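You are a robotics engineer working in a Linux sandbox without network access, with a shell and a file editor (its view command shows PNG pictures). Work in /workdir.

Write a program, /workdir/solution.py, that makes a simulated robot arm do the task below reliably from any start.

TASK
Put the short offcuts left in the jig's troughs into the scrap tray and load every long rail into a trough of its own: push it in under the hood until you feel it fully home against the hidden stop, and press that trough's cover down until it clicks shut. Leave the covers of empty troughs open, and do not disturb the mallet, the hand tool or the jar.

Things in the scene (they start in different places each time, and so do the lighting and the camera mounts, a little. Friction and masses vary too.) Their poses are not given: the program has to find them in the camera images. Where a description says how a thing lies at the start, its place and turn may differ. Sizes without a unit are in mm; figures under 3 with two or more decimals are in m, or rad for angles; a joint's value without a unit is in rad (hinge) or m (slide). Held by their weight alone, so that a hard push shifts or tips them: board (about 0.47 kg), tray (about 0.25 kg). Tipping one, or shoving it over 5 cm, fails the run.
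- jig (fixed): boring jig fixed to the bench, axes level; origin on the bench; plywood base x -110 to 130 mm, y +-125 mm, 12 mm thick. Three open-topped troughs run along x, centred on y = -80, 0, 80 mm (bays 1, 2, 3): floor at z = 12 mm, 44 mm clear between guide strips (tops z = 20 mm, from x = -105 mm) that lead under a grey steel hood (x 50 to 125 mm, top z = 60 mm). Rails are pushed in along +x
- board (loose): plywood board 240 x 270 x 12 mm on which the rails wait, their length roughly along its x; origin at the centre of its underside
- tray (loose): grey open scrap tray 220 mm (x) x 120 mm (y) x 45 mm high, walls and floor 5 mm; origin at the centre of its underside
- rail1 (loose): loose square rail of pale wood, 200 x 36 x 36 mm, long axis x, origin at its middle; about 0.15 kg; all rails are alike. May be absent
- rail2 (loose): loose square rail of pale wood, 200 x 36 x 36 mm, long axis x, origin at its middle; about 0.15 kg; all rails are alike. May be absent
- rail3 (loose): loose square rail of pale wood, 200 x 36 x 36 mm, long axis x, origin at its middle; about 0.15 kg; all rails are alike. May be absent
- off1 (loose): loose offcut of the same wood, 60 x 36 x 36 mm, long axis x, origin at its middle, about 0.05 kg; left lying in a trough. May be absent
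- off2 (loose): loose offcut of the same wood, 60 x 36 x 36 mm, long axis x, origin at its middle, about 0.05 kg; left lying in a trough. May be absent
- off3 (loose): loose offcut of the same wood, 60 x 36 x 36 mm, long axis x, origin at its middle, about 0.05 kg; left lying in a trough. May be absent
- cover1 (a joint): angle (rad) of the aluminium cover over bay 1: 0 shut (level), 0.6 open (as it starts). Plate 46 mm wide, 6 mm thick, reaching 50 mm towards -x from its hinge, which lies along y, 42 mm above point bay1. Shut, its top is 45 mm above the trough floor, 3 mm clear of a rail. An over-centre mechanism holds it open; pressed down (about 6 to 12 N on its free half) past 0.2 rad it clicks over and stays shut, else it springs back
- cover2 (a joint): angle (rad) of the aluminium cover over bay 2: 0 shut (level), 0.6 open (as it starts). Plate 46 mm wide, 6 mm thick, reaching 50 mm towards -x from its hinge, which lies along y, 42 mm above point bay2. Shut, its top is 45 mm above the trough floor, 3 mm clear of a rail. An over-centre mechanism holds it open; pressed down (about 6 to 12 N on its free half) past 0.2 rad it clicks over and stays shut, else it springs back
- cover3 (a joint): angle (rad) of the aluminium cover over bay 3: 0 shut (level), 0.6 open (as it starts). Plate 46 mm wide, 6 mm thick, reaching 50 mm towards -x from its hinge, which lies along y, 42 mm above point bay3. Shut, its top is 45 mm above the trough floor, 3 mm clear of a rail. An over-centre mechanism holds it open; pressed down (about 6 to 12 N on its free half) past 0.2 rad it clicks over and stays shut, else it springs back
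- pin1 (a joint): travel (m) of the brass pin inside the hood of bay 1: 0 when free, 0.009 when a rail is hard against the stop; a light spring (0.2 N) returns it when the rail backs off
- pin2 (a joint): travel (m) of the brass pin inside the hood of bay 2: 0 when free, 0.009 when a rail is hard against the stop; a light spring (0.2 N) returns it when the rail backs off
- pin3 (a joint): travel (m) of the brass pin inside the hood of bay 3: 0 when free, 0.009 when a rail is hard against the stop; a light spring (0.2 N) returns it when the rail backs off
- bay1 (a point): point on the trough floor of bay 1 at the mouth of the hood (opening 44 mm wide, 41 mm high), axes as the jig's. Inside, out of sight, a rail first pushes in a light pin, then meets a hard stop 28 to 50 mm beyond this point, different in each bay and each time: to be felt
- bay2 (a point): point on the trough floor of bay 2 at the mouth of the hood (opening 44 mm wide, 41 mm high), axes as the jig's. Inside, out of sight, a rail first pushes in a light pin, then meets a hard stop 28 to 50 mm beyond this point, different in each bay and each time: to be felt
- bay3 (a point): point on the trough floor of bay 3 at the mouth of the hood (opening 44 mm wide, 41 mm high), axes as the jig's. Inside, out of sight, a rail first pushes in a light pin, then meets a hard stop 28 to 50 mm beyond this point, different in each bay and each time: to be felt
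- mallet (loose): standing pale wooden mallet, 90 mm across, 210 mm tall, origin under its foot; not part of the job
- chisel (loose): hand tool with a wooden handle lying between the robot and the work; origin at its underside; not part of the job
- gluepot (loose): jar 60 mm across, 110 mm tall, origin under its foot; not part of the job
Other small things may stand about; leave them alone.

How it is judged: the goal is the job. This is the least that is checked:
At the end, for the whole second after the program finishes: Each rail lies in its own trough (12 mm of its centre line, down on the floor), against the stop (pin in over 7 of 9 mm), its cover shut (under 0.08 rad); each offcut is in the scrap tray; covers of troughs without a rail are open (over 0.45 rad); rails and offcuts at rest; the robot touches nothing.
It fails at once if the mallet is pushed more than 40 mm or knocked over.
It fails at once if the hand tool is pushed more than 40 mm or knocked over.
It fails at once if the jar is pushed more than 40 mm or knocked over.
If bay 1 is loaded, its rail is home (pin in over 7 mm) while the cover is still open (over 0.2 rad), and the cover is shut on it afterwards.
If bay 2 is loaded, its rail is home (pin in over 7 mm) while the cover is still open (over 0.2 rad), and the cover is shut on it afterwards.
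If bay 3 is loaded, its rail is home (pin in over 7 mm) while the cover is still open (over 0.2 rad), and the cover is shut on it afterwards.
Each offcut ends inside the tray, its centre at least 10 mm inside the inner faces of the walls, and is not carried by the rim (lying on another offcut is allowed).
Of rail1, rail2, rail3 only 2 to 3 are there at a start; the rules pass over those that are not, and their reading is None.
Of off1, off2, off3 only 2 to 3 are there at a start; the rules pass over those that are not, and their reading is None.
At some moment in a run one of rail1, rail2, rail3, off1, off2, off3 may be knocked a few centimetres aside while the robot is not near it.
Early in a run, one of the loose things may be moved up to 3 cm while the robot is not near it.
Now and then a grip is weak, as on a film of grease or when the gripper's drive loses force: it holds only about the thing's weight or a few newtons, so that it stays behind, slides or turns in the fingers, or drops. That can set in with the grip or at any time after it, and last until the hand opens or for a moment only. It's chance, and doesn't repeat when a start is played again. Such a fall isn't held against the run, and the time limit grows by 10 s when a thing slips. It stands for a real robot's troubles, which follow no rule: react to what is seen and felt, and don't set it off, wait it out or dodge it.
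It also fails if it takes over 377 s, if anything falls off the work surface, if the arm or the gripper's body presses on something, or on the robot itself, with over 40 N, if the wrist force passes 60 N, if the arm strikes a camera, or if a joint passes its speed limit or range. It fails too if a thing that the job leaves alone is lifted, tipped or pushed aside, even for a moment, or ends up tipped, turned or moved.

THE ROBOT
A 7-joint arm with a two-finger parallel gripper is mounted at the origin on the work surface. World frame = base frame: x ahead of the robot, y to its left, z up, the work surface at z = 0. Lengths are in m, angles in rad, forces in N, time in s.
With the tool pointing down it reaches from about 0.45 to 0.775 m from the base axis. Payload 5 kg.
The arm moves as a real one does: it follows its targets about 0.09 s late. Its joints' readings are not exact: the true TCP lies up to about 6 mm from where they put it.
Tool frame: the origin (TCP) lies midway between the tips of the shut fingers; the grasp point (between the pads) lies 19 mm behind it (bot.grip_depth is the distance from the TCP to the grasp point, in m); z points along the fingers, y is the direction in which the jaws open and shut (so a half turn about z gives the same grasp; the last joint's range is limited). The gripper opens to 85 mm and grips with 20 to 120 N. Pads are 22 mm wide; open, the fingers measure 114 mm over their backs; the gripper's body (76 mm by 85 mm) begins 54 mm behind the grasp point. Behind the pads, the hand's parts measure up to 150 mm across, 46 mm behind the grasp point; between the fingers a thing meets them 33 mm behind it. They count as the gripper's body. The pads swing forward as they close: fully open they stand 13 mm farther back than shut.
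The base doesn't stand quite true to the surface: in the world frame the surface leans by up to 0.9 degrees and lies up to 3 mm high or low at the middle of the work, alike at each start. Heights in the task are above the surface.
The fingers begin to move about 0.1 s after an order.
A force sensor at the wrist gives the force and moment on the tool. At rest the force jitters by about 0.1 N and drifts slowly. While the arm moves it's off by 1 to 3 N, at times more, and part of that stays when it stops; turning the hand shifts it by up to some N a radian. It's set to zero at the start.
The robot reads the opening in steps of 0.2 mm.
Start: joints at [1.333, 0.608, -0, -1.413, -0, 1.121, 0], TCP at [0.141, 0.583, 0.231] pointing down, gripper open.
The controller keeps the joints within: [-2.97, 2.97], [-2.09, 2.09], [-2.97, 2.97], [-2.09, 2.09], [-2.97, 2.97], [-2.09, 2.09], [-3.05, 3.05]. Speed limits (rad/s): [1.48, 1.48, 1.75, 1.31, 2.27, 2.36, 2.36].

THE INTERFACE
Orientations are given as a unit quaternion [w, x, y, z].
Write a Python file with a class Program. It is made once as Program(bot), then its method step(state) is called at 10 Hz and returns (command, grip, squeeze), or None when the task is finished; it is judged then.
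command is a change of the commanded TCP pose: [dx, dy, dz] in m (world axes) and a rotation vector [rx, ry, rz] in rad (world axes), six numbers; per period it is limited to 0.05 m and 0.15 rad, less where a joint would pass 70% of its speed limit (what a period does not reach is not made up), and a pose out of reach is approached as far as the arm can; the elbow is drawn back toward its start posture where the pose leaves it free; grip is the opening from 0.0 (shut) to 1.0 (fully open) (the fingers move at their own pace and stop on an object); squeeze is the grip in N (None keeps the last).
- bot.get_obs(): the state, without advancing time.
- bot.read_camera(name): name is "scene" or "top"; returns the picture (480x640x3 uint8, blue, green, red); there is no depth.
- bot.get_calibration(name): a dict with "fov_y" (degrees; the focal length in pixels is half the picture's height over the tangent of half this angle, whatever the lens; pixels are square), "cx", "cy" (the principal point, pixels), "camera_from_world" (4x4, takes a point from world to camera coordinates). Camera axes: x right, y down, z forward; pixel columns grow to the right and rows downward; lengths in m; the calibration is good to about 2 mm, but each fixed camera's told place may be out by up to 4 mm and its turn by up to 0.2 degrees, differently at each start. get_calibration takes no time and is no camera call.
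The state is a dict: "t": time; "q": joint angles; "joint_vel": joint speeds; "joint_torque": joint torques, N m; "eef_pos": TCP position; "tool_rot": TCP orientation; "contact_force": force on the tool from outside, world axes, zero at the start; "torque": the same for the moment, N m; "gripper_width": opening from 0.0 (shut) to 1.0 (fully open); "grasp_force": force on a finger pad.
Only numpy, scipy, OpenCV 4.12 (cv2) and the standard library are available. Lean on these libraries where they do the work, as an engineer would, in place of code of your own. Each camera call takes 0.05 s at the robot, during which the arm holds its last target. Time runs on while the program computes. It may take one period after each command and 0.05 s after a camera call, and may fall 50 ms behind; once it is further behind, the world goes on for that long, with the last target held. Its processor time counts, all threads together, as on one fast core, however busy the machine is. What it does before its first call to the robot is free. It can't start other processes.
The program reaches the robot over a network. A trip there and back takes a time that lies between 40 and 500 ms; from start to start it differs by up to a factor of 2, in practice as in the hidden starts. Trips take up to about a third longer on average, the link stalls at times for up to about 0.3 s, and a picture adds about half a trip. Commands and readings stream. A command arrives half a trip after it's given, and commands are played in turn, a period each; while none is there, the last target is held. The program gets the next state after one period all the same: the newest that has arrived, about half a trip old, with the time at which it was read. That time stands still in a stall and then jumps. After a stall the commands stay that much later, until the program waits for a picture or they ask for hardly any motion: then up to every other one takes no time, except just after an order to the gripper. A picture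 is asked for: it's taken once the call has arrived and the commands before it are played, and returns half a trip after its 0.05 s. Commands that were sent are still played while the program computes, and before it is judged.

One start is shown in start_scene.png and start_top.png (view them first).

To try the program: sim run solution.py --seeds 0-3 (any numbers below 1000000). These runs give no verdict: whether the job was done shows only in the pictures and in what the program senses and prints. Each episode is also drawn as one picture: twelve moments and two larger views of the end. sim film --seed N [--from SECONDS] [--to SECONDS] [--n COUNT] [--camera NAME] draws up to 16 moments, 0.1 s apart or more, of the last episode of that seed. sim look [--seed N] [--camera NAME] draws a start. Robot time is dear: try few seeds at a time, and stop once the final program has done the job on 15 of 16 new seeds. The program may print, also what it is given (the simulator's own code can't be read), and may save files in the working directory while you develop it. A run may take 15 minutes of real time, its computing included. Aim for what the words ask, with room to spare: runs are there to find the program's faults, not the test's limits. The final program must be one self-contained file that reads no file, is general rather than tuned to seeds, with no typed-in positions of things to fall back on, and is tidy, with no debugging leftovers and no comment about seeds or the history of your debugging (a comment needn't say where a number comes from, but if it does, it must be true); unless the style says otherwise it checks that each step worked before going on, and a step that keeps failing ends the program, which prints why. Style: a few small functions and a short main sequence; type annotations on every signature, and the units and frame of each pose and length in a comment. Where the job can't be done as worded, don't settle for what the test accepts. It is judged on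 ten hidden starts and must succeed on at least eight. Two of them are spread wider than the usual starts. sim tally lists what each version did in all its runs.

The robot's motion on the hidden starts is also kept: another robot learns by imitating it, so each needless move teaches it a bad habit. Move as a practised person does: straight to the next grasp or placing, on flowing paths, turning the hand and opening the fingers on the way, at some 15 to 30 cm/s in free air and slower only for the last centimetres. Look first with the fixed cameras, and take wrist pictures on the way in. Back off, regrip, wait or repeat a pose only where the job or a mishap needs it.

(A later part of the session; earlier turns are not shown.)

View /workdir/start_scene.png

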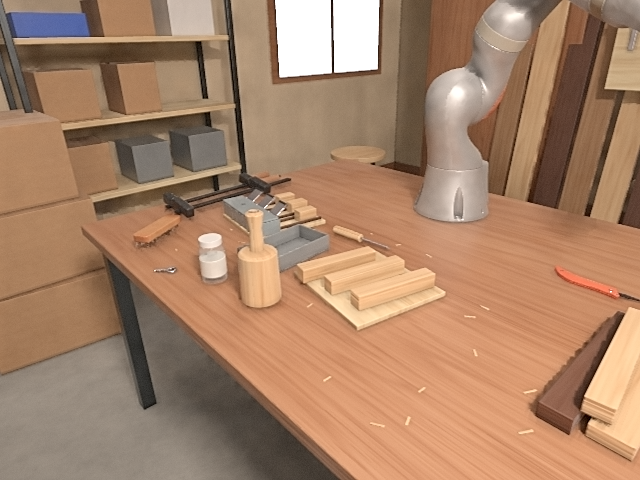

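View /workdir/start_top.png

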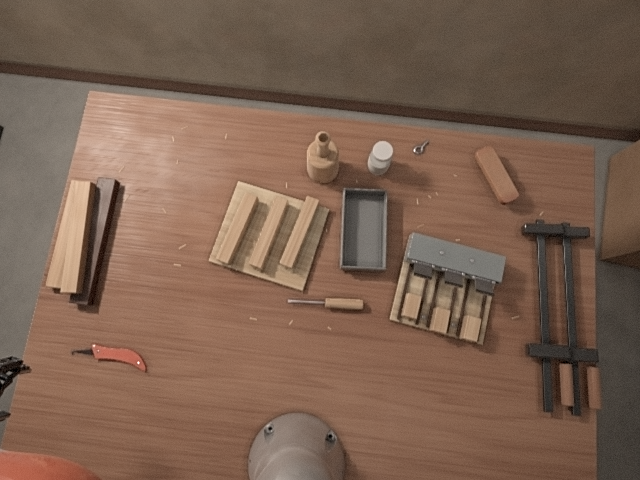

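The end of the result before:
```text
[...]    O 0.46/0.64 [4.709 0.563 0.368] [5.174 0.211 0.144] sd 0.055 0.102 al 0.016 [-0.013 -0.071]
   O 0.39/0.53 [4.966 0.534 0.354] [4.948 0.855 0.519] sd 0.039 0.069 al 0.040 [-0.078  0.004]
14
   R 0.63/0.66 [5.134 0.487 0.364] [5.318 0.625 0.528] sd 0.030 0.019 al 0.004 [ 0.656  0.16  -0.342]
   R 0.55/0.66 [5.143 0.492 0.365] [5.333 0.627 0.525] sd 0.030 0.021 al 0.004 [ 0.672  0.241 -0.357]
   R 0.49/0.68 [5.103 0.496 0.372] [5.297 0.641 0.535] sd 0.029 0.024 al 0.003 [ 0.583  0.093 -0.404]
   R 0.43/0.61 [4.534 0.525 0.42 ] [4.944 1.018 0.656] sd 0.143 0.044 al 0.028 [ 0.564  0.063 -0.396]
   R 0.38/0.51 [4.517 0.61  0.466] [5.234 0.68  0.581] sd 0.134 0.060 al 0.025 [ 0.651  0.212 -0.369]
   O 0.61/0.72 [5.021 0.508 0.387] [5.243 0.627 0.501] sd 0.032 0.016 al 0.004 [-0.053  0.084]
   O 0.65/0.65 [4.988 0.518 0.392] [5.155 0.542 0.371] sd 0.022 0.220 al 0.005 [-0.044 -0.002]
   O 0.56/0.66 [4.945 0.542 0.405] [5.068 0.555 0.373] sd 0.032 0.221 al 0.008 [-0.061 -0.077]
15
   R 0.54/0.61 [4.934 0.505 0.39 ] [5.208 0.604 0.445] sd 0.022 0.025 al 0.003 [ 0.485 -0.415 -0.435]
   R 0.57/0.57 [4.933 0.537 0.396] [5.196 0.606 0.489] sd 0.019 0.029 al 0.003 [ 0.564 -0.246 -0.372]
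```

```bash
cd /workdir; cat vis.py > e1.py; cat >> e1.py <<'E'
import pickle
DOWN=Rotation.from_rotvec([np.pi,0,0])
def turn(h): return BENCH_TURN*Rotation.from_euler('ZY',h[3:])*DOWN
np.set_printoptions(precision=2,suppress=True,linewidth=200)
class Program:
    def __init__(s,bot): s.bot=bot;s.g=s.main();s.grip=1.;s.log=False
    def step(s,st):
        s.st=st
        s.pos=BENCH_TURN.inv().apply(st['eef_pos']-BENCH_ORIGIN)
        if s.log:
            z=s.jig*[0,0,0,1]
            print(f"{st['t']:.2f}",local(s.jig,s.cmd)*1e3,local(s.jig,s.pos)*1e3,local(z,st['contact_force']),local(z,st['torque'])*10,f"{st['gripper_width']*85:.1f} {st['grasp_force']:.1f}")
        return next(s.g,None)
    def to(s,h):
        c=np.r_[BENCH_TURN.apply(h[:3]-s.cmd[:3]),(turn(h)*turn(s.cmd).inv()).as_rotvec()];s.cmd=h
        return c,s.grip,60
    def go(s,p,v,lim=99):
        h=np.r_[place(s.jig,p),s.jig[3],0];a=s.cmd;n=int(np.linalg.norm((h-a)[:3])/v*10)+1;f=s.st['contact_force']
        for u in np.convolve(np.r_[0,0,np.linspace(0,1,n+1)[1:],1,1],np.ones(3)/3,'valid'):
            if np.linalg.norm(s.st['contact_force']-f)>lim:break
            yield s.to(a+(h-a)*u)
    def wait(s,n):
        for _ in range(n):yield s.to(s.cmd)
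    def snap(s):
        s.ims.append(np.hstack([s.bot.read_camera(n) for n in('top','scene')]))
    def main(s):
        s.ims=[]
        e=(BENCH_TURN.inv()*Rotation.from_quat(np.roll(s.st['tool_rot'],-1))*DOWN).as_euler('ZYX')
        s.cmd=np.r_[s.pos,e[:2]]
        yield np.r_[0,0,0,(turn(s.cmd)*Rotation.from_quat(np.roll(s.st['tool_rot'],-1)).inv()).as_rotvec()],1,60
        s.jig,tray,*_=find_fixed(View(s.bot,'top'))
        s.grip=.72
        yield from s.go((-.061,0,.1),.25); s.log=True
        yield from s.go((-.061,0,.03),.08)
        yield from s.wait(3); s.grip=0
        yield from s.wait(10); s.snap()
        yield from s.go((-.061,0,.02),.005,5);yield from s.wait(5)
        yield from s.go((-.061,0,.032),.02);yield from s.wait(3)
        yield from s.go((-.061,.02,.032),.01,5);yield from s.wait(5)
        yield from s.go((-.061,0,.032),.02);yield from s.wait(3)
        yield from s.go((-.061,-.02,.032),.01,5);yield from s.wait(5)
        yield from s.go((-.061,0,.032),.02)
        yield from s.go((-.061,0,.1),.15)
        t=local(s.jig,tray)
        yield from s.go((*t[:2],.1),.25)
        yield from s.go((*t[:2],.025),.1);yield from s.wait(3);s.grip=.6
        yield from s.wait(6);s.snap();s.log=False
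        yield from s.go((*t[:2],.12),.15);s.grip=0
        yield from s.go((.018,-.08,.11),.25);s.snap();s.log=True
        yield from s.go((.018,-.08,.055),.02,20);yield from s.wait(4);s.log=False
        yield from s.go((.018,-.08,.12),.15)
        yield from s.go((0,-.45,.12),.25);s.snap()
        cv2.imwrite('a.png',np.vstack(s.ims))
E
sim run e1.py --seeds 0
```

View /workdir/a.png

```text
seed 0: stopped at 6.53 s: the force at the wrist passed 60 N (6.53 s, 0.06 s of it while the program computed)
  peaks (forces smoothed over 0.04 s; joint_speed as a share of its limit): {'wrist_N': 60.18, 'joint_speed': 0.26}
  printed:
    2.72 [-61.    -0.    97.41] [-89.23  16.27 109.29] [ 2.04  0.14 -1.6 ] [-0.69 -0.85 -0.17] 61.2 0.0
    2.83 [-61.    -0.    92.22] [-72.04   6.31 103.72] [ 2.49 -1.53 -0.29] [-0.68 -1.41 -0.2 ] 61.2 0.0
    2.92 [-61.    -0.    84.44] [-63.73   1.46 100.83] [ 3.18 -1.47 -0.44] [-0.46 -1.42 -0.25] 61.2 0.0
    2.98 [-61.    -0.    76.67] [-61.38   0.11  99.14] [ 1.54 -1.26  0.03] [-0.45 -0.71  0.02] 61.2 0.0
    3.10 [-61.    -0.    68.89] [-60.94  -0.01  94.8 ] [ 0.97 -0.23  0.49] [-0.18 -0.37 -0.13] 61.2 0.0
    3.23 [-61.    -0.    61.11] [-60.93   0.02  86.5 ] [ 0.85 -1.36  0.55] [-0.11 -0.16 -0.15] 61.2 0.0
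    3.28 [-61.    -0.    53.33] [-60.96   0.01  82.  ] [ 0.69 -0.8   0.01] [-0.1  -0.25 -0.  ] 61.2 0.0
    3.43 [-61.    -0.    45.56] [-60.98  -0.    70.33] [ 0.47 -0.76  0.18] [-0.2  -0.26  0.05] 61.2 0.0
    3.50 [-61.    -0.    37.78] [-60.98  -0.    65.14] [ 0.88 -0.23 -0.35] [ 0.03 -0.36 -0.06] 61.2 0.0
    3.63 [-61.    -0.    32.59] [-60.98  -0.    54.77] [ 0.36 -1.14 -0.93] [-0.18 -0.24 -0.13] 61.2 0.0
    3.71 [-61.  -0.  30.] [-60.98  -0.    48.94] [ 0.79 -1.19 -0.24] [-0.13 -0.28  0.  ] 61.2 0.0
    3.83 [-61.  -0.  30.] [-61.    -0.01  39.97] [ 1.02 -0.92 -0.59] [-0.1  -0.48 -0.19] 61.2 0.0
    3.92 [-61.  -0.  30.] [-61.04  -0.05  34.12] [ 0.25 -0.53 -1.03] [-0.09 -0.26 -0.1 ] 61.2 0.0
    4.02 [-61.  -0.  30.] [-61.06  -0.05  31.  ] [ 0.17 -0.23 -0.66] [-0.06 -0.29 -0.21] 61.2 0.0
    4.12 [-61.  -0.  30.] [-61.05  -0.04  30.02] [ 0.62 -0.63 -0.06] [ 0.03 -0.4   0.05] 61.2 0.0
    4.22 [-61.  -0.  30.] [-61.01  -0.02  29.99] [ 0.96 -0.32  0.14] [-0.12 -0.4  -0.11] 61.2 0.0
    4.33 [-61.  -0.  30.] [-61.  -0.  30.] [ 0.63 -0.55 -0.32] [-0.01 -0.25 -0.04] 61.2 0.0
    4.39 [-61.  -0.  30.] [-61.  -0.  30.] [ 0.84 -0.58 -0.13] [-0.08 -0.41  0.03] 59.8 0.0
    4.53 [-61.  -0.  30.] [-61.    -0.01  30.  ] [ 0.05 -1.28  0.12] [-1.27  0.24 -0.1 ] 39.4 0.2
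    4.62 [-61.  -0.  30.] [-60.79   0.15  30.25] [ 0.47 -0.8   7.39] [-0.23 -0.15  0.09] 34.7 60.8
    4.73 [-61.  -0.  30.] [-60.78   0.14  30.25] [ 0.88 -0.73  7.14] [-0.25 -0.33  0.04] 34.7 60.8
    4.83 [-61.  -0.  30.] [-60.78   0.14  30.25] [ 0.61 -0.63  7.16] [-0.4  -0.36  0.06] 34.7 60.8
    4.93 [-61.  -0.  30.] [-60.78   0.13  30.25] [ 0.85 -0.56  7.27] [-0.61 -0.46  0.21] 34.7 60.8
    5.03 [-61.  -0.  30.] [-60.77   0.13  30.26] [ 0.83 -0.78  7.36] [-0.86 -0.65  0.15] 34.7 60.8
    5.89 [-61.    -0.    29.83] [-60.72   0.05  30.26] [ 1.11 -1.77  7.75] [-2.85 -1.95  0.21] 34.7 60.8
    5.98 [-61.   -0.   29.5] [-60.72   0.05  30.26] [ 1.11 -1.81  7.85] [-2.97 -1.43  0.27] 34.7 60.8
    6.08 [-61.  -0.  29.] [-60.76   0.12  30.25] [ 0.38 -1.49 10.16] [-2.16  0.33  0.09] 34.7 61.0
    6.15 [-61.   -0.   28.5] [-60.76   0.13  30.23] [-0.16 -2.08 13.4 ] [-3.59  2.13  0.  ] 34.7 61.4
    6.28 [-61.   -0.   28.5] [-60.74   0.14  30.13] [-4.31 -4.69 28.98] [-9.96  9.8   0.25] 34.7 63.4
    6.38 [-61.   -0.   28.5] [-60.72   0.15  30.03] [-8.01 -7.61 46.18] [-16.92  18.41   0.04] 34.7 65.5
seed 0 drawn, picture: /workdir/pics/film_27_0.png
1 run
```

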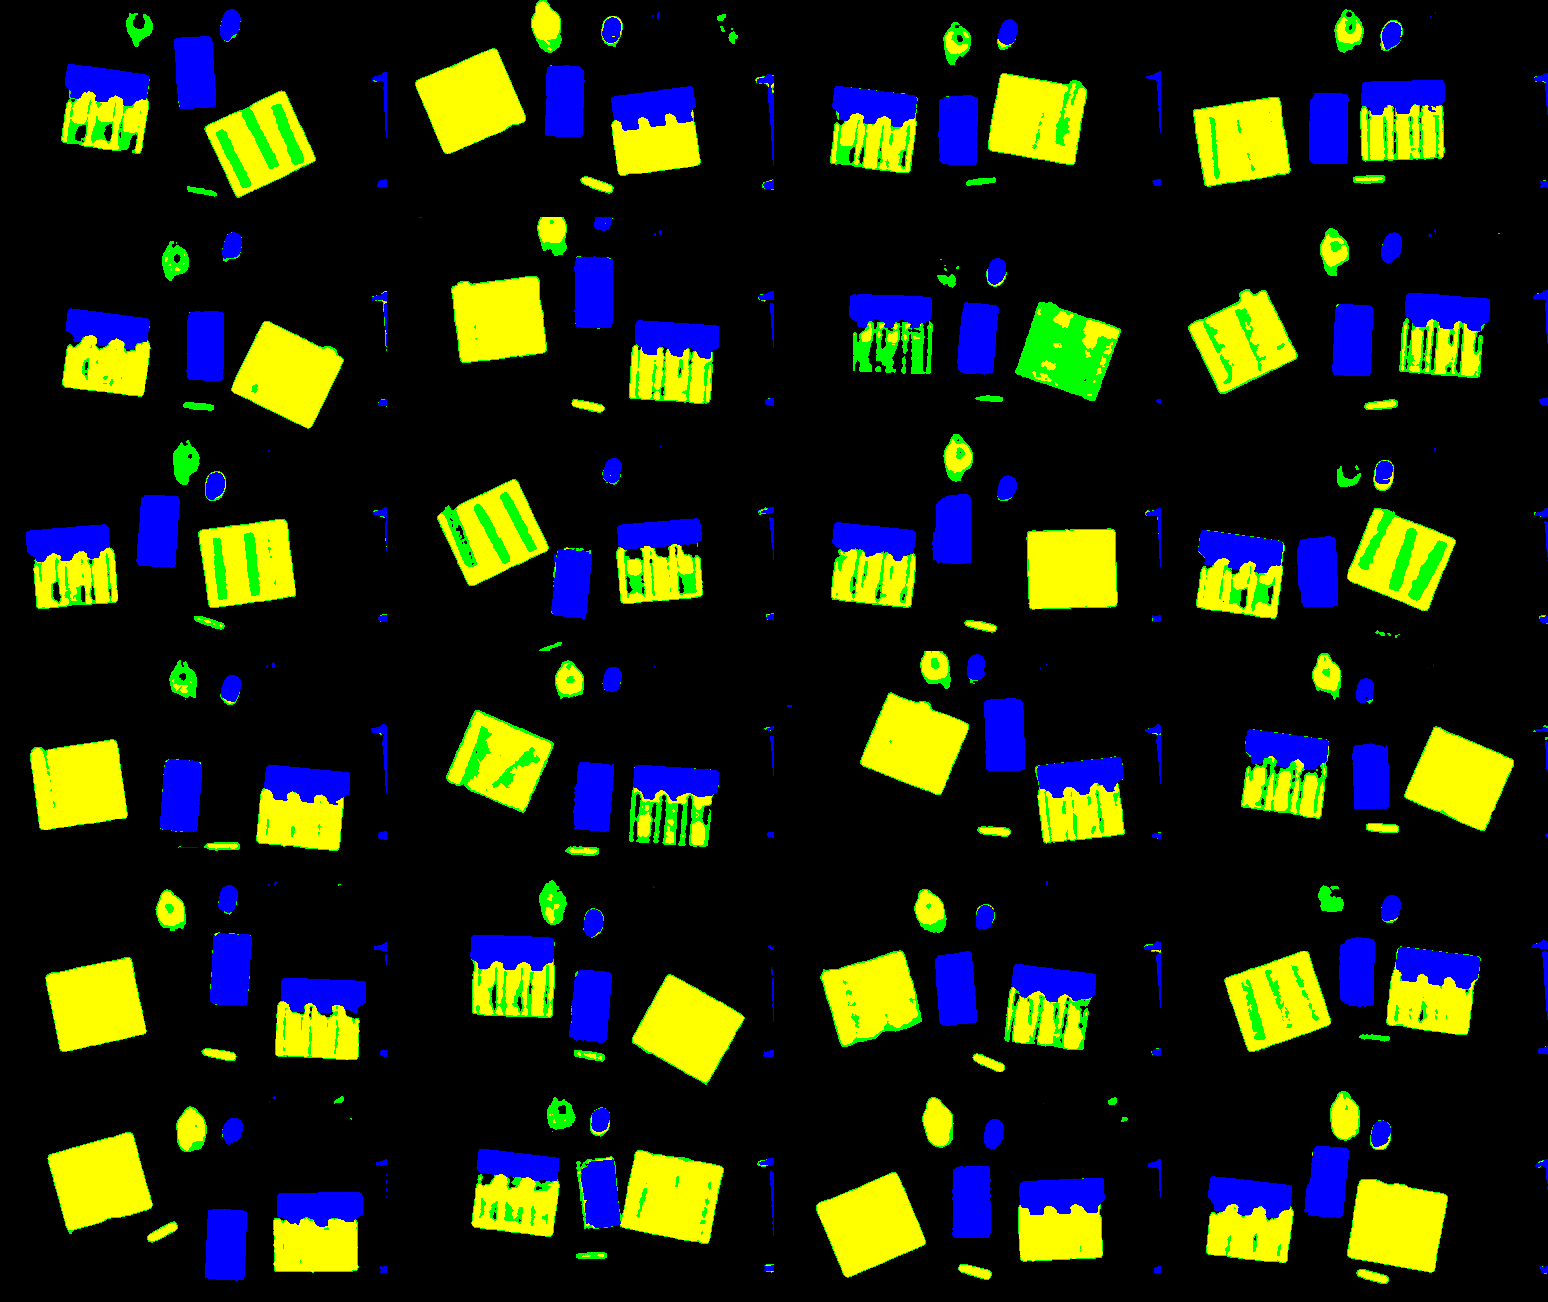

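```bash
cd /workdir; python3 - <<'E'
s=open('e1.py').read()
s=s.replace("s.grip,60","s.grip,20").replace(".25); s.log=True\n",".25)\n").replace("s.wait(3); s.grip=0","s.wait(3); s.grip=0;s.log=True")
s=s.replace("s.go((-.061,0,.02),.005,5)","s.go((-.061,0,.0275),.002,30)").replace(".032),",".031),")
s=s.replace("s.go((*t[:2],.025),.1)","s.go((*t[:2],.026),.1)").replace("(.018,-.08,.11)","(.008,-.08,.1)").replace("(.018,-.08,.055),.02,20","(.008,-.08,.066),.015,20").replace("(.018,","(.008,")
open('e1.py','w').write(s)
E
sim run e1.py --seeds 0
```

View /workdir/a.png

```text
seed 0: ran (26.4 s, 0.07 s of it while the program computed)
  peaks (forces smoothed over 0.04 s; joint_speed as a share of its limit): {'wrist_N': 54.0, 'joint_speed': 0.36}
  printed:
    4.13 [-61.  -0.  30.] [-61.05  -0.04  30.02] [ 0.91 -0.95  0.13] [-0.07 -0.44 -0.23] 61.2 0.0
    4.22 [-61.  -0.  30.] [-61.01  -0.01  29.99] [ 0.82 -0.62 -0.07] [ 0.07 -0.41 -0.06] 61.2 0.0
    4.33 [-61.  -0.  30.] [-61.    -0.01  30.  ] [ 0.67 -0.53 -0.02] [-0.07 -0.36 -0.2 ] 61.2 0.0
    4.40 [-61.  -0.  30.] [-61.  -0.  30.] [ 0.57 -0.43  0.03] [ 0.01 -0.2  -0.2 ] 59.8 0.0
    4.54 [-61.  -0.  30.] [-61.    -0.02  30.  ] [ 0.07 -1.43  0.41] [-1.11  0.05 -0.03] 39.4 0.2
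    4.63 [-61.  -0.  30.] [-60.91   0.06  30.1 ] [ 0.71 -0.35  2.47] [ 0.25 -0.35  0.1 ] 35.5 21.0
    4.74 [-61.  -0.  30.] [-60.9    0.06  30.1 ] [ 0.63 -0.56  2.78] [ 0.02 -0.58  0.08] 35.5 21.1
    4.83 [-61.  -0.  30.] [-60.9    0.06  30.1 ] [ 0.73 -0.7   2.84] [-0.05 -0.67 -0.02] 35.5 21.1
    4.94 [-61.  -0.  30.] [-60.9    0.05  30.1 ] [ 0.94 -0.64  3.  ] [-0.12 -0.68  0.34] 35.5 21.1
    5.04 [-61.  -0.  30.] [-60.89   0.05  30.1 ] [ 0.7  -1.08  2.9 ] [-0.4  -0.6  -0.16] 35.5 21.1
    5.90 [-61.    -0.    29.94] [-60.85  -0.01  30.11] [ 1.25 -1.48  3.32] [-2.44 -1.73  0.06] 35.5 21.1
    5.99 [-61.    -0.    29.81] [-60.85  -0.01  30.11] [ 1.24 -1.22  3.02] [-2.29 -1.68 -0.14] 35.5 21.1
    6.08 [-61.    -0.    29.62] [-60.89   0.05  30.1 ] [ 0.72 -0.79  3.83] [-0.71 -0.35  0.14] 35.5 21.2
    6.16 [-61.    -0.    29.42] [-60.89   0.05  30.09] [ 0.41 -1.08  5.3 ] [-1.19  0.45  0.19] 35.5 21.3
    6.29 [-61.    -0.    29.23] [-60.88   0.05  30.06] [-1.03 -2.48 11.3 ] [-3.79  3.11 -0.01] 35.5 22.0
    6.39 [-61.    -0.    29.04] [-60.87   0.06  30.02] [-2.45 -3.58 17.97] [-6.48  6.55  0.03] 35.5 22.8
    6.50 [-61.    -0.    28.85] [-60.86   0.06  29.98] [-4.12 -4.42 25.07] [-9.53 10.18  0.1 ] 35.5 23.7
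    6.60 [-61.    -0.    28.65] [-60.85   0.07  29.94] [-5.74 -5.98 31.72] [-12.54  13.4   -0.01] 35.5 24.5
    6.69 [-61.    -0.    28.46] [-60.84   0.07  29.9 ] [-7.3  -6.93 37.77] [-15.1   16.6    0.26] 35.5 25.2
    6.80 [-61.    -0.    28.46] [-60.83   0.08  29.86] [-9.02 -8.16 45.04] [-18.07  20.21  -0.  ] 35.5 26.1
    6.90 [-61.    -0.    28.46] [-60.82   0.08  29.82] [-10.81  -9.72  51.71] [-20.95  23.52   0.17] 35.5 26.9
    6.99 [-61.    -0.    28.46] [-60.71   0.16  29.72] [-9.26 -8.65 51.03] [-19.79  20.74   0.37] 35.5 27.0
    7.08 [-61.    -0.    28.46] [-60.71   0.16  29.72] [-9.23 -8.76 50.14] [-19.58  21.04   0.48] 35.5 26.9
    7.20 [-61.    -0.    28.46] [-60.7    0.15  29.72] [-9.49 -8.66 50.25] [-19.54  20.88   0.58] 35.5 26.9
    7.29 [-61.    -0.    28.88] [-60.7    0.15  29.72] [-9.68 -8.54 50.22] [-19.82  21.1    0.37] 35.5 26.9
    7.37 [-61.    -0.    29.73] [-60.7    0.15  29.73] [-9.61 -8.68 50.31] [-19.74  20.92   0.43] 35.5 26.9
    7.48 [-61.    -0.    30.58] [-60.7    0.15  29.73] [-9.1  -8.56 49.25] [-19.59  20.46   0.51] 35.5 26.9
    7.59 [-61.  -0.  31.] [-60.74   0.11  29.83] [-5.8  -6.25 33.18] [-13.67  13.26   0.63] 35.5 24.9
    7.70 [-61.  -0.  31.] [-60.76   0.09  30.02] [ 1.5  -0.9   2.77] [-1.34 -2.05  0.21] 35.5 21.1
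    7.80 [-61.  -0.  31.] [-60.99  -0.    30.41] [ 0.87 -0.19 -0.58] [-0.06 -0.3  -0.26] 35.5 20.7
    7.91 [-61.  -0.  31.] [-61.   -0.   30.9] [ 0.79 -0.53 -0.47] [-0.23 -0.35 -0.12] 35.5 20.7
    7.98 [-61.     0.33  31.  ] [-61.    -0.01  30.98] [ 0.98 -0.61 -0.84] [ 0.04 -0.31  0.1 ] 35.5 20.7
    8.09 [-61.   1.  31.] [-61.01  -0.01  30.98] [ 0.81 -0.37 -0.51] [ 0.04 -0.31 -0.2 ] 35.5 20.7
    8.19 [-61.   2.  31.] [-61.01  -0.    30.98] [ 0.94 -0.51 -0.35] [-0.03 -0.44 -0.07] 35.5 20.7
    8.30 [-61.   3.  31.] [-61.01   0.28  30.98] [ 1.   -0.68 -0.67] [-0.14 -0.33 -0.02] 35.5 20.7
    8.40 [-61.   4.  31.] [-61.01   0.89  30.98] [ 0.64 -1.05 -0.43] [-0.13 -0.25 -0.14] 35.5 20.7
    8.49 [-61.   5.  31.] [-61.07   1.44  30.94] [ 1.13 -7.52  0.82] [-15.16  -0.74   0.87] 35.5 20.9
    8.60 [-61.   5.  31.] [-61.07   1.67  30.82] [  1.3  -17.19   3.55] [-36.86  -1.26   1.88] 35.5 21.5
    8.70 [-61.   5.  31.] [-61.08   1.89  30.71] [  1.94 -24.21   4.88] [-53.52  -1.93   2.39] 35.5 22.0
    8.79 [-61.   5.  31.] [-61.07   2.21  30.64] [  1.74 -30.67   7.93] [-67.53  -1.94   2.28] 35.5 23.2
    8.84 [-61.   5.  31.] [-61.02   2.19  30.63] [  1.64 -32.19   9.26] [-69.94  -1.64   2.41] 35.5 23.5
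    8.96 [-61.   5.  31.] [-61.02   2.19  30.63] [  1.91 -32.48   9.3 ] [-70.82  -1.97   2.37] 35.5 23.5
    9.08 [-61.     4.44  31.  ] [-61.02   2.19  30.64] [  1.45 -32.49   9.23] [-70.62  -1.85   2.66] 35.5 23.5
    9.19 [-61.     3.33  31.  ] [-61.02   2.19  30.64] [  1.53 -32.7    9.34] [-70.79  -1.89   2.43] 35.5 23.5
    9.29 [-61.     1.67  31.  ] [-61.01   2.18  30.64] [  2.03 -31.8    8.49] [-69.35  -2.1    2.4 ] 35.5 23.4
    9.41 [-61.     0.56  31.  ] [-60.99   2.03  30.63] [  2.22 -24.23   3.33] [-53.02  -3.35   2.  ] 35.5 22.4
    9.45 [-61.  -0.  31.] [-61.     1.94  30.63] [  2.55 -19.99   0.11] [-43.65  -3.87   1.72] 35.5 21.9
    9.60 [-61.  -0.  31.] [-61.04   1.45  30.82] [ 0.79 -1.85 -0.51] [-1.88 -0.25  0.06] 35.5 21.4
    9.68 [-61.  -0.  31.] [-61.01   0.92  30.97] [ 0.86 -1.21 -0.53] [-0.35 -0.38 -0.12] 35.5 21.4
    9.80 [-61.  -0.  31.] [-61.01   0.13  30.98] [ 0.75 -1.02 -0.71] [-0.37 -0.23 -0.13] 35.5 21.4
    9.90 [-61.    -0.33  31.  ] [-61.01  -0.01  30.98] [ 0.7  -0.89 -0.54] [-0.4  -0.38 -0.  ] 35.5 21.4
    9.97 [-61.  -1.  31.] [-61.01  -0.01  30.98] [ 0.61 -1.2  -0.66] [-0.25 -0.36 -0.03] 35.5 21.4
    10.10 [-61.  -2.  31.] [-61.02  -0.03  30.98] [ 0.77 -1.1  -0.31] [-0.12 -0.29 -0.14] 35.5 21.4
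    10.17 [-61.  -3.  31.] [-61.01  -0.18  30.98] [ 0.58 -0.8  -0.34] [-0.14 -0.34 -0.11] 35.5 21.4
    10.30 [-61.  -4.  31.] [-61.01  -0.91  30.98] [ 0.99 -1.07 -0.31] [-0.1  -0.51 -0.11] 35.5 21.4
    10.39 [-61.  -5.  31.] [-61.02  -1.75  30.98] [ 0.74 -0.64 -0.94] [-0.07 -0.21 -0.18] 35.5 21.4
    10.47 [-61.  -6.  31.] [-61.01  -2.49  30.98] [ 1.06 -0.26 -0.49] [-0.2  -0.49 -0.03] 35.5 21.4
    10.59 [-61.  -7.  31.] [-61.01  -3.74  30.98] [ 0.9  -0.45 -0.35] [-0.15 -0.5   0.05] 35.5 21.4
    10.70 [-61.  -8.  31.] [-61.01  -4.82  30.98] [ 1.16 -0.61 -0.3 ] [ 0.05 -0.4  -0.02] 35.5 21.4
    10.80 [-61.  -9.  31.] [-61.01  -5.83  30.98] [ 0.5  -0.82 -0.5 ] [-0.09 -0.29  0.05] 35.5 21.4
    10.87 [-61. -10.  31.] [-61.01  -6.49  30.98] [ 0.53 -0.69 -0.35] [ 0.04 -0.25  0.09] 35.5 21.4
    11.00 [-61. -11.  31.] [-60.95  -6.93  31.12] [ 0.39 11.8  -1.13] [28.26  0.45 -0.13] 35.5 21.5
    11.10 [-61. -11.  31.] [-60.9   -7.24  31.31] [-0.98 18.39  0.67] [44.29  3.42  0.15] 35.5 21.6
    11.17 [-61. -11.  31.] [-60.87  -7.45  31.45] [-2.29 23.09  2.75] [53.78  5.22  0.02] 35.5 22.2
    11.29 [-61. -11.  31.] [-60.82  -7.85  31.71] [-3.63 30.42  6.11] [69.89  8.1   0.29] 35.5 23.9
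    11.40 [-61. -11.  31.] [-60.82  -7.9   31.77] [-3.34 31.21  4.87] [71.94  7.96  0.18] 35.5 24.0
    11.48 [-61. -11.  31.] [-60.82  -7.9   31.77] [-3.24 31.44  4.51] [71.88  7.82 -0.09] 35.5 24.0
    11.59 [-61.   -10.39  31.  ] [-60.82  -7.9   31.77] [-3.18 31.38  4.91] [71.78  7.91  0.13] 35.5 24.0
    11.70 [-61.    -9.17  31.  ] [-60.82  -7.9   31.77] [-3.19 31.25  4.35] [71.99  7.8  -0.05] 35.5 24.0
    11.80 [-61.    -7.33  31.  ] [-60.84  -7.88  31.77] [-2.95 30.47  4.82] [69.74  7.7   0.04] 35.5 24.0
    11.88 [-61.   -5.5  31. ] [-60.9   -7.71  31.73] [-3.56 26.3   5.89] [60.7   8.31  0.18] 35.5 23.7
    11.97 [-61.    -3.67  31.  ] [-60.88  -7.5   31.6 ] [-1.08 18.84  2.39] [43.3   3.66  0.56] 35.5 22.8
    12.10 [-61.    -1.83  31.  ] [-60.93  -6.98  31.2 ] [ 0.98  0.61 -0.74] [ 3.4  -1.02  0.22] 35.5 21.9
    12.18 [-61.    -0.61  31.  ] [-61.01  -6.11  31.  ] [ 0.73 -0.74 -0.85] [-0.19 -0.25  0.06] 35.5 21.9
    12.30 [-61.  -0.  31.] [-61.01  -4.02  30.98] [ 0.23 -0.47 -0.85] [ 0.01 -0.41 -0.1 ] 35.5 21.9
    12.38 [-61.   -0.   35.6] [-61.01  -2.65  30.98] [ 0.37 -0.45 -0.67] [-0.23 -0.23 -0.08] 35.5 21.9
    12.45 [-61.   -0.   44.8] [-61.02  -1.49  30.98] [ 0.35 -0.77 -0.46] [-0.24 -0.35 -0.08] 35.5 21.9
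    12.58 [-61.   -0.   58.6] [-61.04  -0.26  31.08] [ 1.02 -0.42 -1.71] [ 0.05 -0.3  -0.24] 35.5 21.9
    12.70 [-61.   -0.   72.4] [-61.12  -0.1   35.07] [ 0.74 -1.1  -1.98] [-0.21 -0.43 -0.12] 35.5 21.9
    12.80 [-61.   -0.   86.2] [-61.09  -0.11  43.41] [ 0.43 -0.47 -1.94] [-0.12 -0.54 -0.12] 35.5 21.9
    12.89 [-61.   -0.   95.4] [-61.05  -0.04  54.92] [ 0.37 -1.16 -1.04] [-0.04 -0.36  0.03] 35.5 21.9
    12.97 [-61.  -0. 100.] [-60.99   0.01  65.21] [ 1.17 -0.99  0.17] [-0.17 -0.38 -0.02] 35.5 21.9
    13.05 [-55.9   -6.02 100.  ] [-60.97   0.03  76.72] [ 0.94 -1.03 -0.48] [-0.1  -0.53 -0.08] 35.5 21.9
    13.18 [-45.69 -18.06 100.  ] [-60.89   0.06  91.97] [ 0.6  -0.47  0.95] [-0.16 -0.35 -0.08] 35.5 21.9
    13.27 [-30.39 -36.13 100.  ] [-60.86   0.02  97.44] [-0.21 -0.5  -0.2 ] [-0.04  0.22 -0.26] 35.5 21.9
    13.39 [-15.08 -54.19 100.  ] [-56.97  -4.57  99.95] [-0.5   1.03 -0.3 ] [ 0.98  0.74 -0.1 ] 35.5 21.9
    13.50 [  0.23 -72.26 100.  ] [-47.21 -16.11 100.  ] [-1.16  1.39 -0.7 ] [ 0.79  0.55 -0.13] 35.5 21.9
    13.60 [ 15.53 -90.32 100.  ] [-33.12 -32.65 100.  ] [ 0.19 -0.4  -1.29] [ 0.04 -0.37 -0.01] 35.5 21.9
    13.66 [  30.84 -108.38  100.  ] [-24.2  -43.15 100.  ] [ 0.68 -0.7  -0.48] [-0.17 -0.12 -0.06] 35.5 21.9
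    13.79 [  46.15 -126.45  100.  ] [ -4.9  -67.04  99.89] [-12.18  -0.26   4.93] [ 3.3  27.94 -0.92] 35.5 23.2
    13.88 [  61.45 -144.51  100.  ] [  8.   -82.06  99.91] [-11.42   2.57   7.41] [ 6.71 26.83  0.05] 35.5 23.6
    14.00 [  76.76 -162.58  100.  ] [  27.74 -104.66  100.05] [-0.15 -0.95  0.19] [-0.72  0.   -0.14] 35.5 22.7
    14.10 [  92.07 -180.64  100.  ] [  43.41 -122.95  100.01] [ 0.19 -0.35  0.7 ] [-0.19 -0.67  0.08] 35.5 22.7
    14.19 [ 107.37 -198.7   100.  ] [  57.45 -139.51  100.  ] [ 0.39 -0.83 -0.79] [-0.12 -0.37 -0.06] 35.5 22.7
    14.31 [ 122.68 -216.77  100.  ] [  75.31 -160.58  100.  ] [ 0.4  -0.2  -0.17] [ 0.14 -0.43 -0.18] 35.5 22.7
    14.38 [ 137.99 -234.83  100.  ] [  86.79 -174.12  100.  ] [ 0.95 -1.75 -0.51] [-0.26 -0.25  0.1 ] 35.5 22.7
    14.50 [ 148.19 -246.88  100.  ] [ 104.66 -195.2   100.  ] [0.62 0.14 0.03] [-0.07 -0.26 -0.17] 35.5 22.7
    14.59 [ 153.29 -252.9   100.  ] [ 118.69 -211.76   99.97] [ 0.76 -0.42 -0.9 ] [-0.1  -0.55 -0.06] 35.5 22.7
    14.67 [ 153.29 -252.9    96.92] [ 130.18 -225.28  100.  ] [ 1.2  -0.91 -0.11] [ 0.03 -0.8  -0.08] 35.5 22.7
    14.78 [ 153.29 -252.9    90.75] [ 143.64 -241.46   99.99] [ 2.3  -2.05  0.18] [-0.93 -1.3   0.15] 35.5 22.7
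    14.89 [ 153.29 -252.9    81.5 ] [ 151.64 -251.1    99.81] [ 2.08 -2.83  0.22] [-1.15 -1.47 -0.03] 35.5 22.7
    15.01 [ 153.29 -252.9    72.25] [ 153.31 -252.94   96.85] [ 0.41 -1.03  0.24] [-0.18 -0.61 -0.04] 35.5 22.7
    15.09 [ 153.29 -252.9    63.  ] [ 153.37 -252.92   92.23] [ 0.11 -0.34  0.8 ] [ 0.08 -0.34  0.04] 35.5 22.7
    15.17 [ 153.29 -252.9    53.75] [ 153.39 -252.89   86.2 ] [-0.01 -0.42 -0.11] [-0.13 -0.27 -0.09] 35.5 22.8
    15.29 [ 153.29 -252.9    44.5 ] [ 153.31 -252.9    74.72] [ 0.68 -0.32 -0.78] [-0.32 -0.6  -0.12] 35.5 22.8
    15.39 [ 153.29 -252.9    35.25] [ 153.3  -252.9    65.46] [ 0.99 -1.18 -0.32] [-0.19 -0.56 -0.05] 35.5 22.8
    15.50 [ 153.29 -252.9    29.08] [ 153.3  -252.9    55.44] [ 0.98 -1.12 -0.2 ] [-0.19 -0.54 -0.08] 35.5 22.7
    15.60 [ 153.29 -252.9    26.  ] [ 153.3 -252.9   46.2] [ 1.13 -1.25 -0.21] [-0.12 -0.53 -0.15] 35.5 22.8
    15.71 [ 153.29 -252.9    26.  ] [ 153.24 -252.91   36.47] [ 1.3  -0.42 -0.49] [ 0.18 -0.45 -0.06] 35.5 22.8
    15.81 [ 153.29 -252.9    26.  ] [ 153.18 -252.91   29.99] [ 0.54 -1.03 -1.25] [-0.27 -0.48 -0.12] 35.5 22.8
    15.90 [ 153.29 -252.9    26.  ] [ 153.17 -252.92   26.75] [ 0.72 -0.57 -1.58] [-0.03 -0.32 -0.12] 35.5 22.7
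    15.98 [ 153.29 -252.9    26.  ] [ 153.19 -252.91   26.  ] [ 0.7  -0.18 -0.8 ] [ 0.01 -0.46 -0.03] 35.5 22.7
    16.08 [ 153.29 -252.9    26.  ] [ 153.26 -252.9    25.97] [ 0.67 -0.67 -0.64] [-0.08 -0.47 -0.03] 35.5 22.7
    16.17 [ 153.29 -252.9    26.  ] [ 153.27 -252.9    25.97] [ 0.68 -0.42 -0.47] [-0.08 -0.41 -0.11] 35.5 22.7
    16.30 [ 153.29 -252.9    26.  ] [ 153.28 -252.9    25.99] [ 0.77 -0.55 -0.12] [ 0.03 -0.35 -0.11] 42.4 0.0
    16.40 [ 153.29 -252.9    26.  ] [ 153.29 -252.9    26.  ] [ 0.4  -0.52 -0.16] [ 0.07 -0.34 -0.13] 51.0 0.0
    16.48 [ 153.29 -252.9    26.  ] [ 153.29 -252.9    26.  ] [ 0.42 -0.17 -0.05] [-0.1  -0.25 -0.  ] 51.0 0.0
    20.18 [  8.   -80.    99.51] [  8. -80. 100.] [ 0.86 -0.75 -0.05] [-0.08 -0.37  0.04] 0.0 0.0
    20.27 [  8.   -80.    98.52] [  8. -80. 100.] [ 0.74 -0.95  0.01] [-0.02 -0.36 -0.25] 0.0 0.0
    20.36 [  8.   -80.    97.04] [  8.01 -80.    99.93] [ 0.62 -0.68  0.08] [-0.1  -0.17 -0.26] 0.0 0.0
    20.50 [  8.   -80.    95.57] [  8.01 -80.    99.09] [ 1.17 -0.86 -0.17] [-0.13 -0.5   0.01] 0.0 0.0
    20.59 [  8.   -80.    94.09] [  8.01 -79.99  98.13] [ 1.48 -0.69 -0.08] [-0.12 -0.39 -0.29] 0.0 0.0
    20.69 [  8.   -80.    92.61] [  8.  -80.   96.7] [ 1.23 -0.7   0.04] [-0.03 -0.35 -0.17] 0.0 0.0
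    20.77 [  8.   -80.    91.13] [  7.99 -80.01  95.74] [ 0.51 -0.59  0.22] [-0.22 -0.16 -0.05] 0.0 0.0
    20.83 [  8.   -80.    89.65] [  8.01 -80.    94.94] [ 0.64 -0.93  0.7 ] [ 0.01 -0.46 -0.13] 0.0 0.0
    20.97 [  8.   -80.    88.17] [  8.   -80.    93.01] [ 0.82 -0.88 -0.27] [-0.02 -0.18 -0.15] 0.0 0.0
    21.08 [  8.  -80.   86.7] [  8.   -80.    91.28] [ 0.82 -1.09 -0.  ] [ 0.01 -0.39 -0.01] 0.0 0.0
    21.19 [  8.   -80.    85.22] [  8.   -80.    89.68] [ 0.94 -0.75  0.38] [-0.08 -0.47  0.03] 0.0 0.0
    21.29 [  8.   -80.    83.74] [  8.   -79.98  88.26] [-1.59 -0.46  9.25] [-0.73  5.96 -0.15] -0.0 4.8
    21.36 [  8.   -80.    82.26] [  7.73 -79.95  87.42] [-8.26 -1.24 14.44] [-1.83 20.1  -0.16] -0.0 6.9
    21.43 [  8.   -80.    80.78] [  7.25 -79.93  86.32] [-14.49  -1.33  18.2 ] [-2.41 34.37 -0.3 ] -0.0 9.1
    21.59 [  8.   -80.    80.78] [  6.35 -79.89  83.89] [-18.39  -1.69  19.39] [-3.16 42.78 -0.51] -0.0 9.9
    21.68 [  8.   -80.    80.78] [  6.81 -79.87  82.68] [-14.3   -2.19  16.19] [-2.73 24.63 -0.64] -0.0 8.0
    21.78 [  8.   -80.    80.78] [  7.94 -79.86  81.34] [-1.71  0.11  8.37] [ 0.73  6.41 -0.03] -0.0 3.3
    21.88 [  8.   -80.    80.78] [  7.95 -79.87  81.03] [-2.   -0.38  8.05] [ 0.37  6.46 -0.29] -0.0 3.2
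seed 0 drawn, picture: /workdir/pics/film_28_0.png
1 run
```

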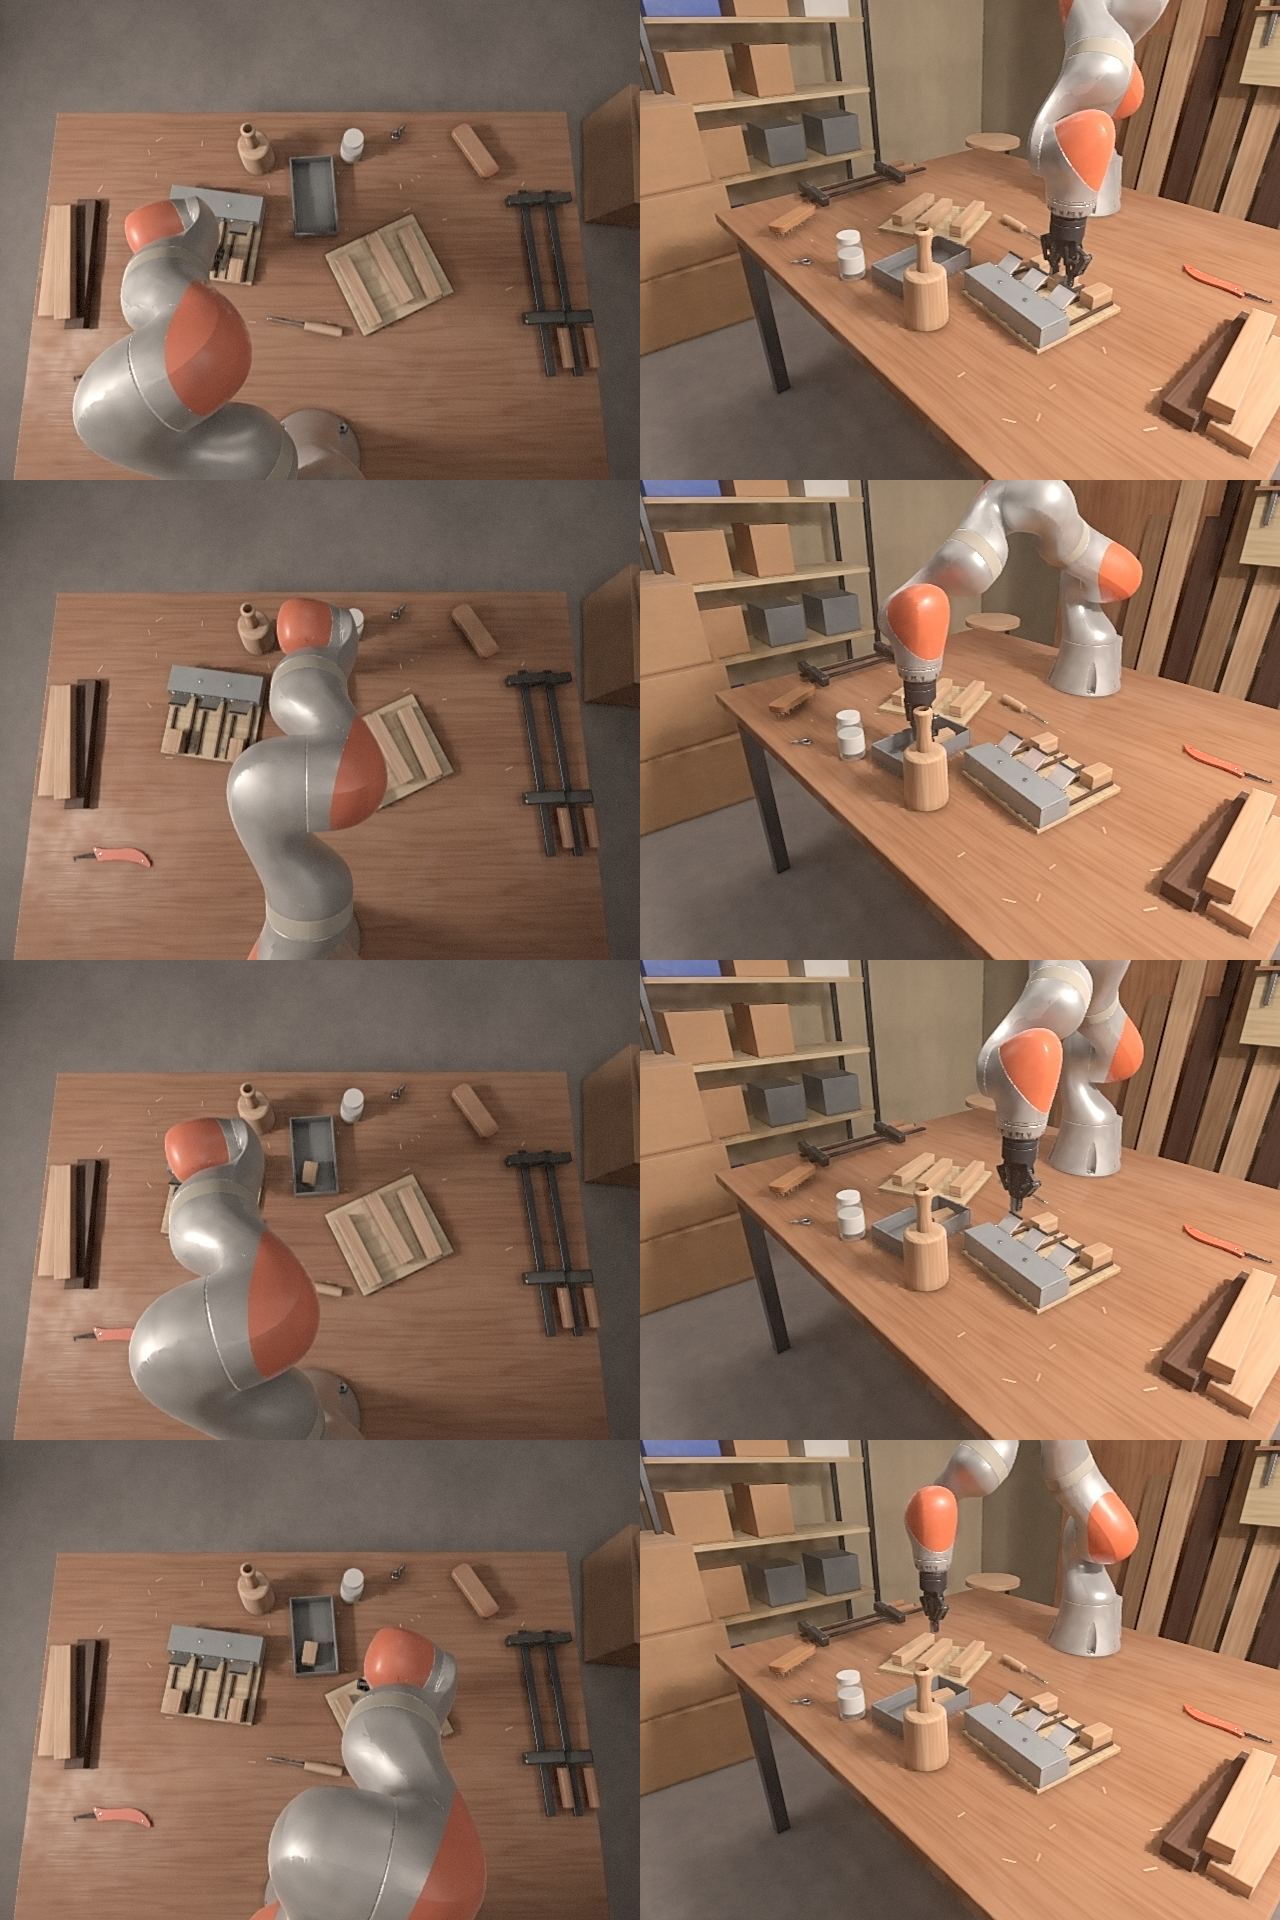

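```bash
cd /workdir; python3 - <<'E'
s=open('e1.py').read()
s=s[:s.index("        yield from s.wait(10); s.snap()")]+'''        yield from s.wait(7)
        yield from s.go((-.061,0,.033),.02)
        for w in (25,30,32,33,34,34.5,35,35.5,36):
            s.grip=w/85;print('W',w);s.log=False
            yield from s.wait(4);s.log=True
            yield from s.wait(2)
'''
open('e2.py','w').write(s)
E
sim run e2.py --seeds 0
```

```text
seed 0: ran (12.07 s, 0.05 s of it while the program computed)
  peaks (forces smoothed over 0.04 s; joint_speed as a share of its limit): {'wrist_N': 3.38, 'joint_speed': 0.27}
  printed:
    4.12 [-61.  -0.  30.] [-61.05  -0.04  30.02] [ 0.76 -0.71 -0.15] [-0.19 -0.16 -0.01] 61.2 0.0
    4.21 [-61.  -0.  30.] [-61.01  -0.01  29.99] [ 0.62 -0.56 -0.16] [-0.25 -0.3  -0.13] 61.2 0.0
    4.32 [-61.  -0.  30.] [-61.  -0.  30.] [ 0.67 -0.24 -0.05] [ 0.08 -0.14 -0.03] 61.2 0.0
    4.38 [-61.  -0.  30.] [-61.  -0.  30.] [ 0.85 -0.61 -0.16] [ 0.   -0.38 -0.16] 59.8 0.0
    4.53 [-61.  -0.  30.] [-61.    -0.02  30.  ] [ 0.09 -1.15  0.44] [-1.19  0.21 -0.05] 39.4 0.2
    4.62 [-61.  -0.  30.] [-60.91   0.06  30.1 ] [ 0.6  -0.81  2.25] [ 0.13 -0.44 -0.1 ] 35.5 21.0
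    4.72 [-61.  -0.  30.] [-60.91   0.06  30.1 ] [ 1.   -0.45  2.65] [ 0.07 -0.42 -0.02] 35.5 21.1
    4.82 [-61.   -0.   30.5] [-60.9    0.06  30.1 ] [ 0.84 -0.51  2.65] [-0.24 -0.5  -0.01] 35.5 21.1
    4.92 [-61.   -0.   31.5] [-60.9    0.05  30.1 ] [ 0.8  -0.8   2.72] [-0.28 -0.7  -0.1 ] 35.5 21.1
    5.03 [-61.   -0.   32.5] [-60.9    0.04  30.13] [ 0.77 -0.4   0.01] [ 0.37 -0.58 -0.13] 35.5 20.8
    5.09 [-61.  -0.  33.] [-61.02  -0.02  30.26] [ 0.68 -0.53 -0.75] [-0.09 -0.22  0.  ] 35.5 20.7
    W 25
    5.59 [-61.  -0.  33.] [-61.    -0.    32.98] [ 0.34 -0.83 -0.76] [-0.09 -0.18 -0.04] 35.5 20.5
    5.72 [-61.  -0.  33.] [-61.01  -0.01  32.98] [ 0.63 -0.57 -0.93] [-0.13 -0.38 -0.22] 35.5 20.5
    W 30
    6.18 [-61.  -0.  33.] [-61.01  -0.01  32.98] [ 0.64 -0.85 -0.62] [-0.08 -0.64 -0.06] 35.5 20.5
    6.33 [-61.  -0.  33.] [-61.01  -0.01  32.98] [ 0.85 -0.85 -0.8 ] [-0.1  -0.41 -0.05] 35.5 20.5
    W 32
    6.83 [-61.  -0.  33.] [-61.01  -0.01  32.98] [ 0.83 -0.66 -0.59] [-0.14 -0.57 -0.18] 35.5 20.5
    6.92 [-61.  -0.  33.] [-61.01  -0.01  32.98] [ 0.61 -0.55 -0.9 ] [-0.17 -0.45 -0.02] 35.5 20.5
    W 33
    7.39 [-61.  -0.  33.] [-61.01  -0.01  32.98] [ 0.67 -0.8  -0.6 ] [-0.13 -0.31 -0.04] 35.5 20.5
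    7.51 [-61.  -0.  33.] [-61.01  -0.01  32.98] [ 0.52 -0.55 -0.84] [-0.14 -0.22  0.  ] 35.5 20.5
    W 34
    8.01 [-61.  -0.  33.] [-61.01  -0.01  32.98] [ 0.7  -0.75 -0.55] [-0.18 -0.34 -0.06] 35.5 20.5
    8.12 [-61.  -0.  33.] [-61.01  -0.01  32.98] [ 0.63 -0.65 -0.68] [-0.04 -0.37 -0.17] 35.5 20.5
    W 34.5
    8.62 [-61.  -0.  33.] [-61.01  -0.01  32.98] [ 0.85 -0.81 -0.72] [-0.4  -0.35 -0.01] 35.5 20.5
    8.72 [-61.  -0.  33.] [-61.01  -0.01  32.98] [ 0.87 -0.66 -0.75] [ 0.08 -0.42 -0.23] 35.5 20.5
    W 35
    9.22 [-61.  -0.  33.] [-61.01  -0.01  32.98] [ 0.73 -0.96 -0.52] [-0.15 -0.24 -0.02] 35.5 20.5
    9.32 [-61.  -0.  33.] [-61.01  -0.01  32.98] [ 0.74 -0.79 -0.88] [-0.15 -0.26 -0.21] 35.5 20.5
    W 35.5
    9.82 [-61.  -0.  33.] [-61.01  -0.01  32.98] [ 0.88 -0.93 -0.84] [-0.1  -0.34 -0.06] 35.5 14.4
    9.93 [-61.  -0.  33.] [-61.01  -0.01  32.98] [ 1.11 -0.78 -0.77] [-0.25 -0.35 -0.09] 35.5 14.4
    W 36
    10.40 [-61.  -0.  33.] [-61.  -0.  33.] [ 0.68 -0.76 -0.09] [-0.27 -0.36 -0.15] 35.9 0.0
    10.51 [-61.  -0.  33.] [-61.  -0.  33.] [ 0.76 -0.66 -0.03] [-0.13 -0.35 -0.26] 35.9 0.0
seed 0 drawn, picture: /workdir/pics/film_29_0.png
1 run
```

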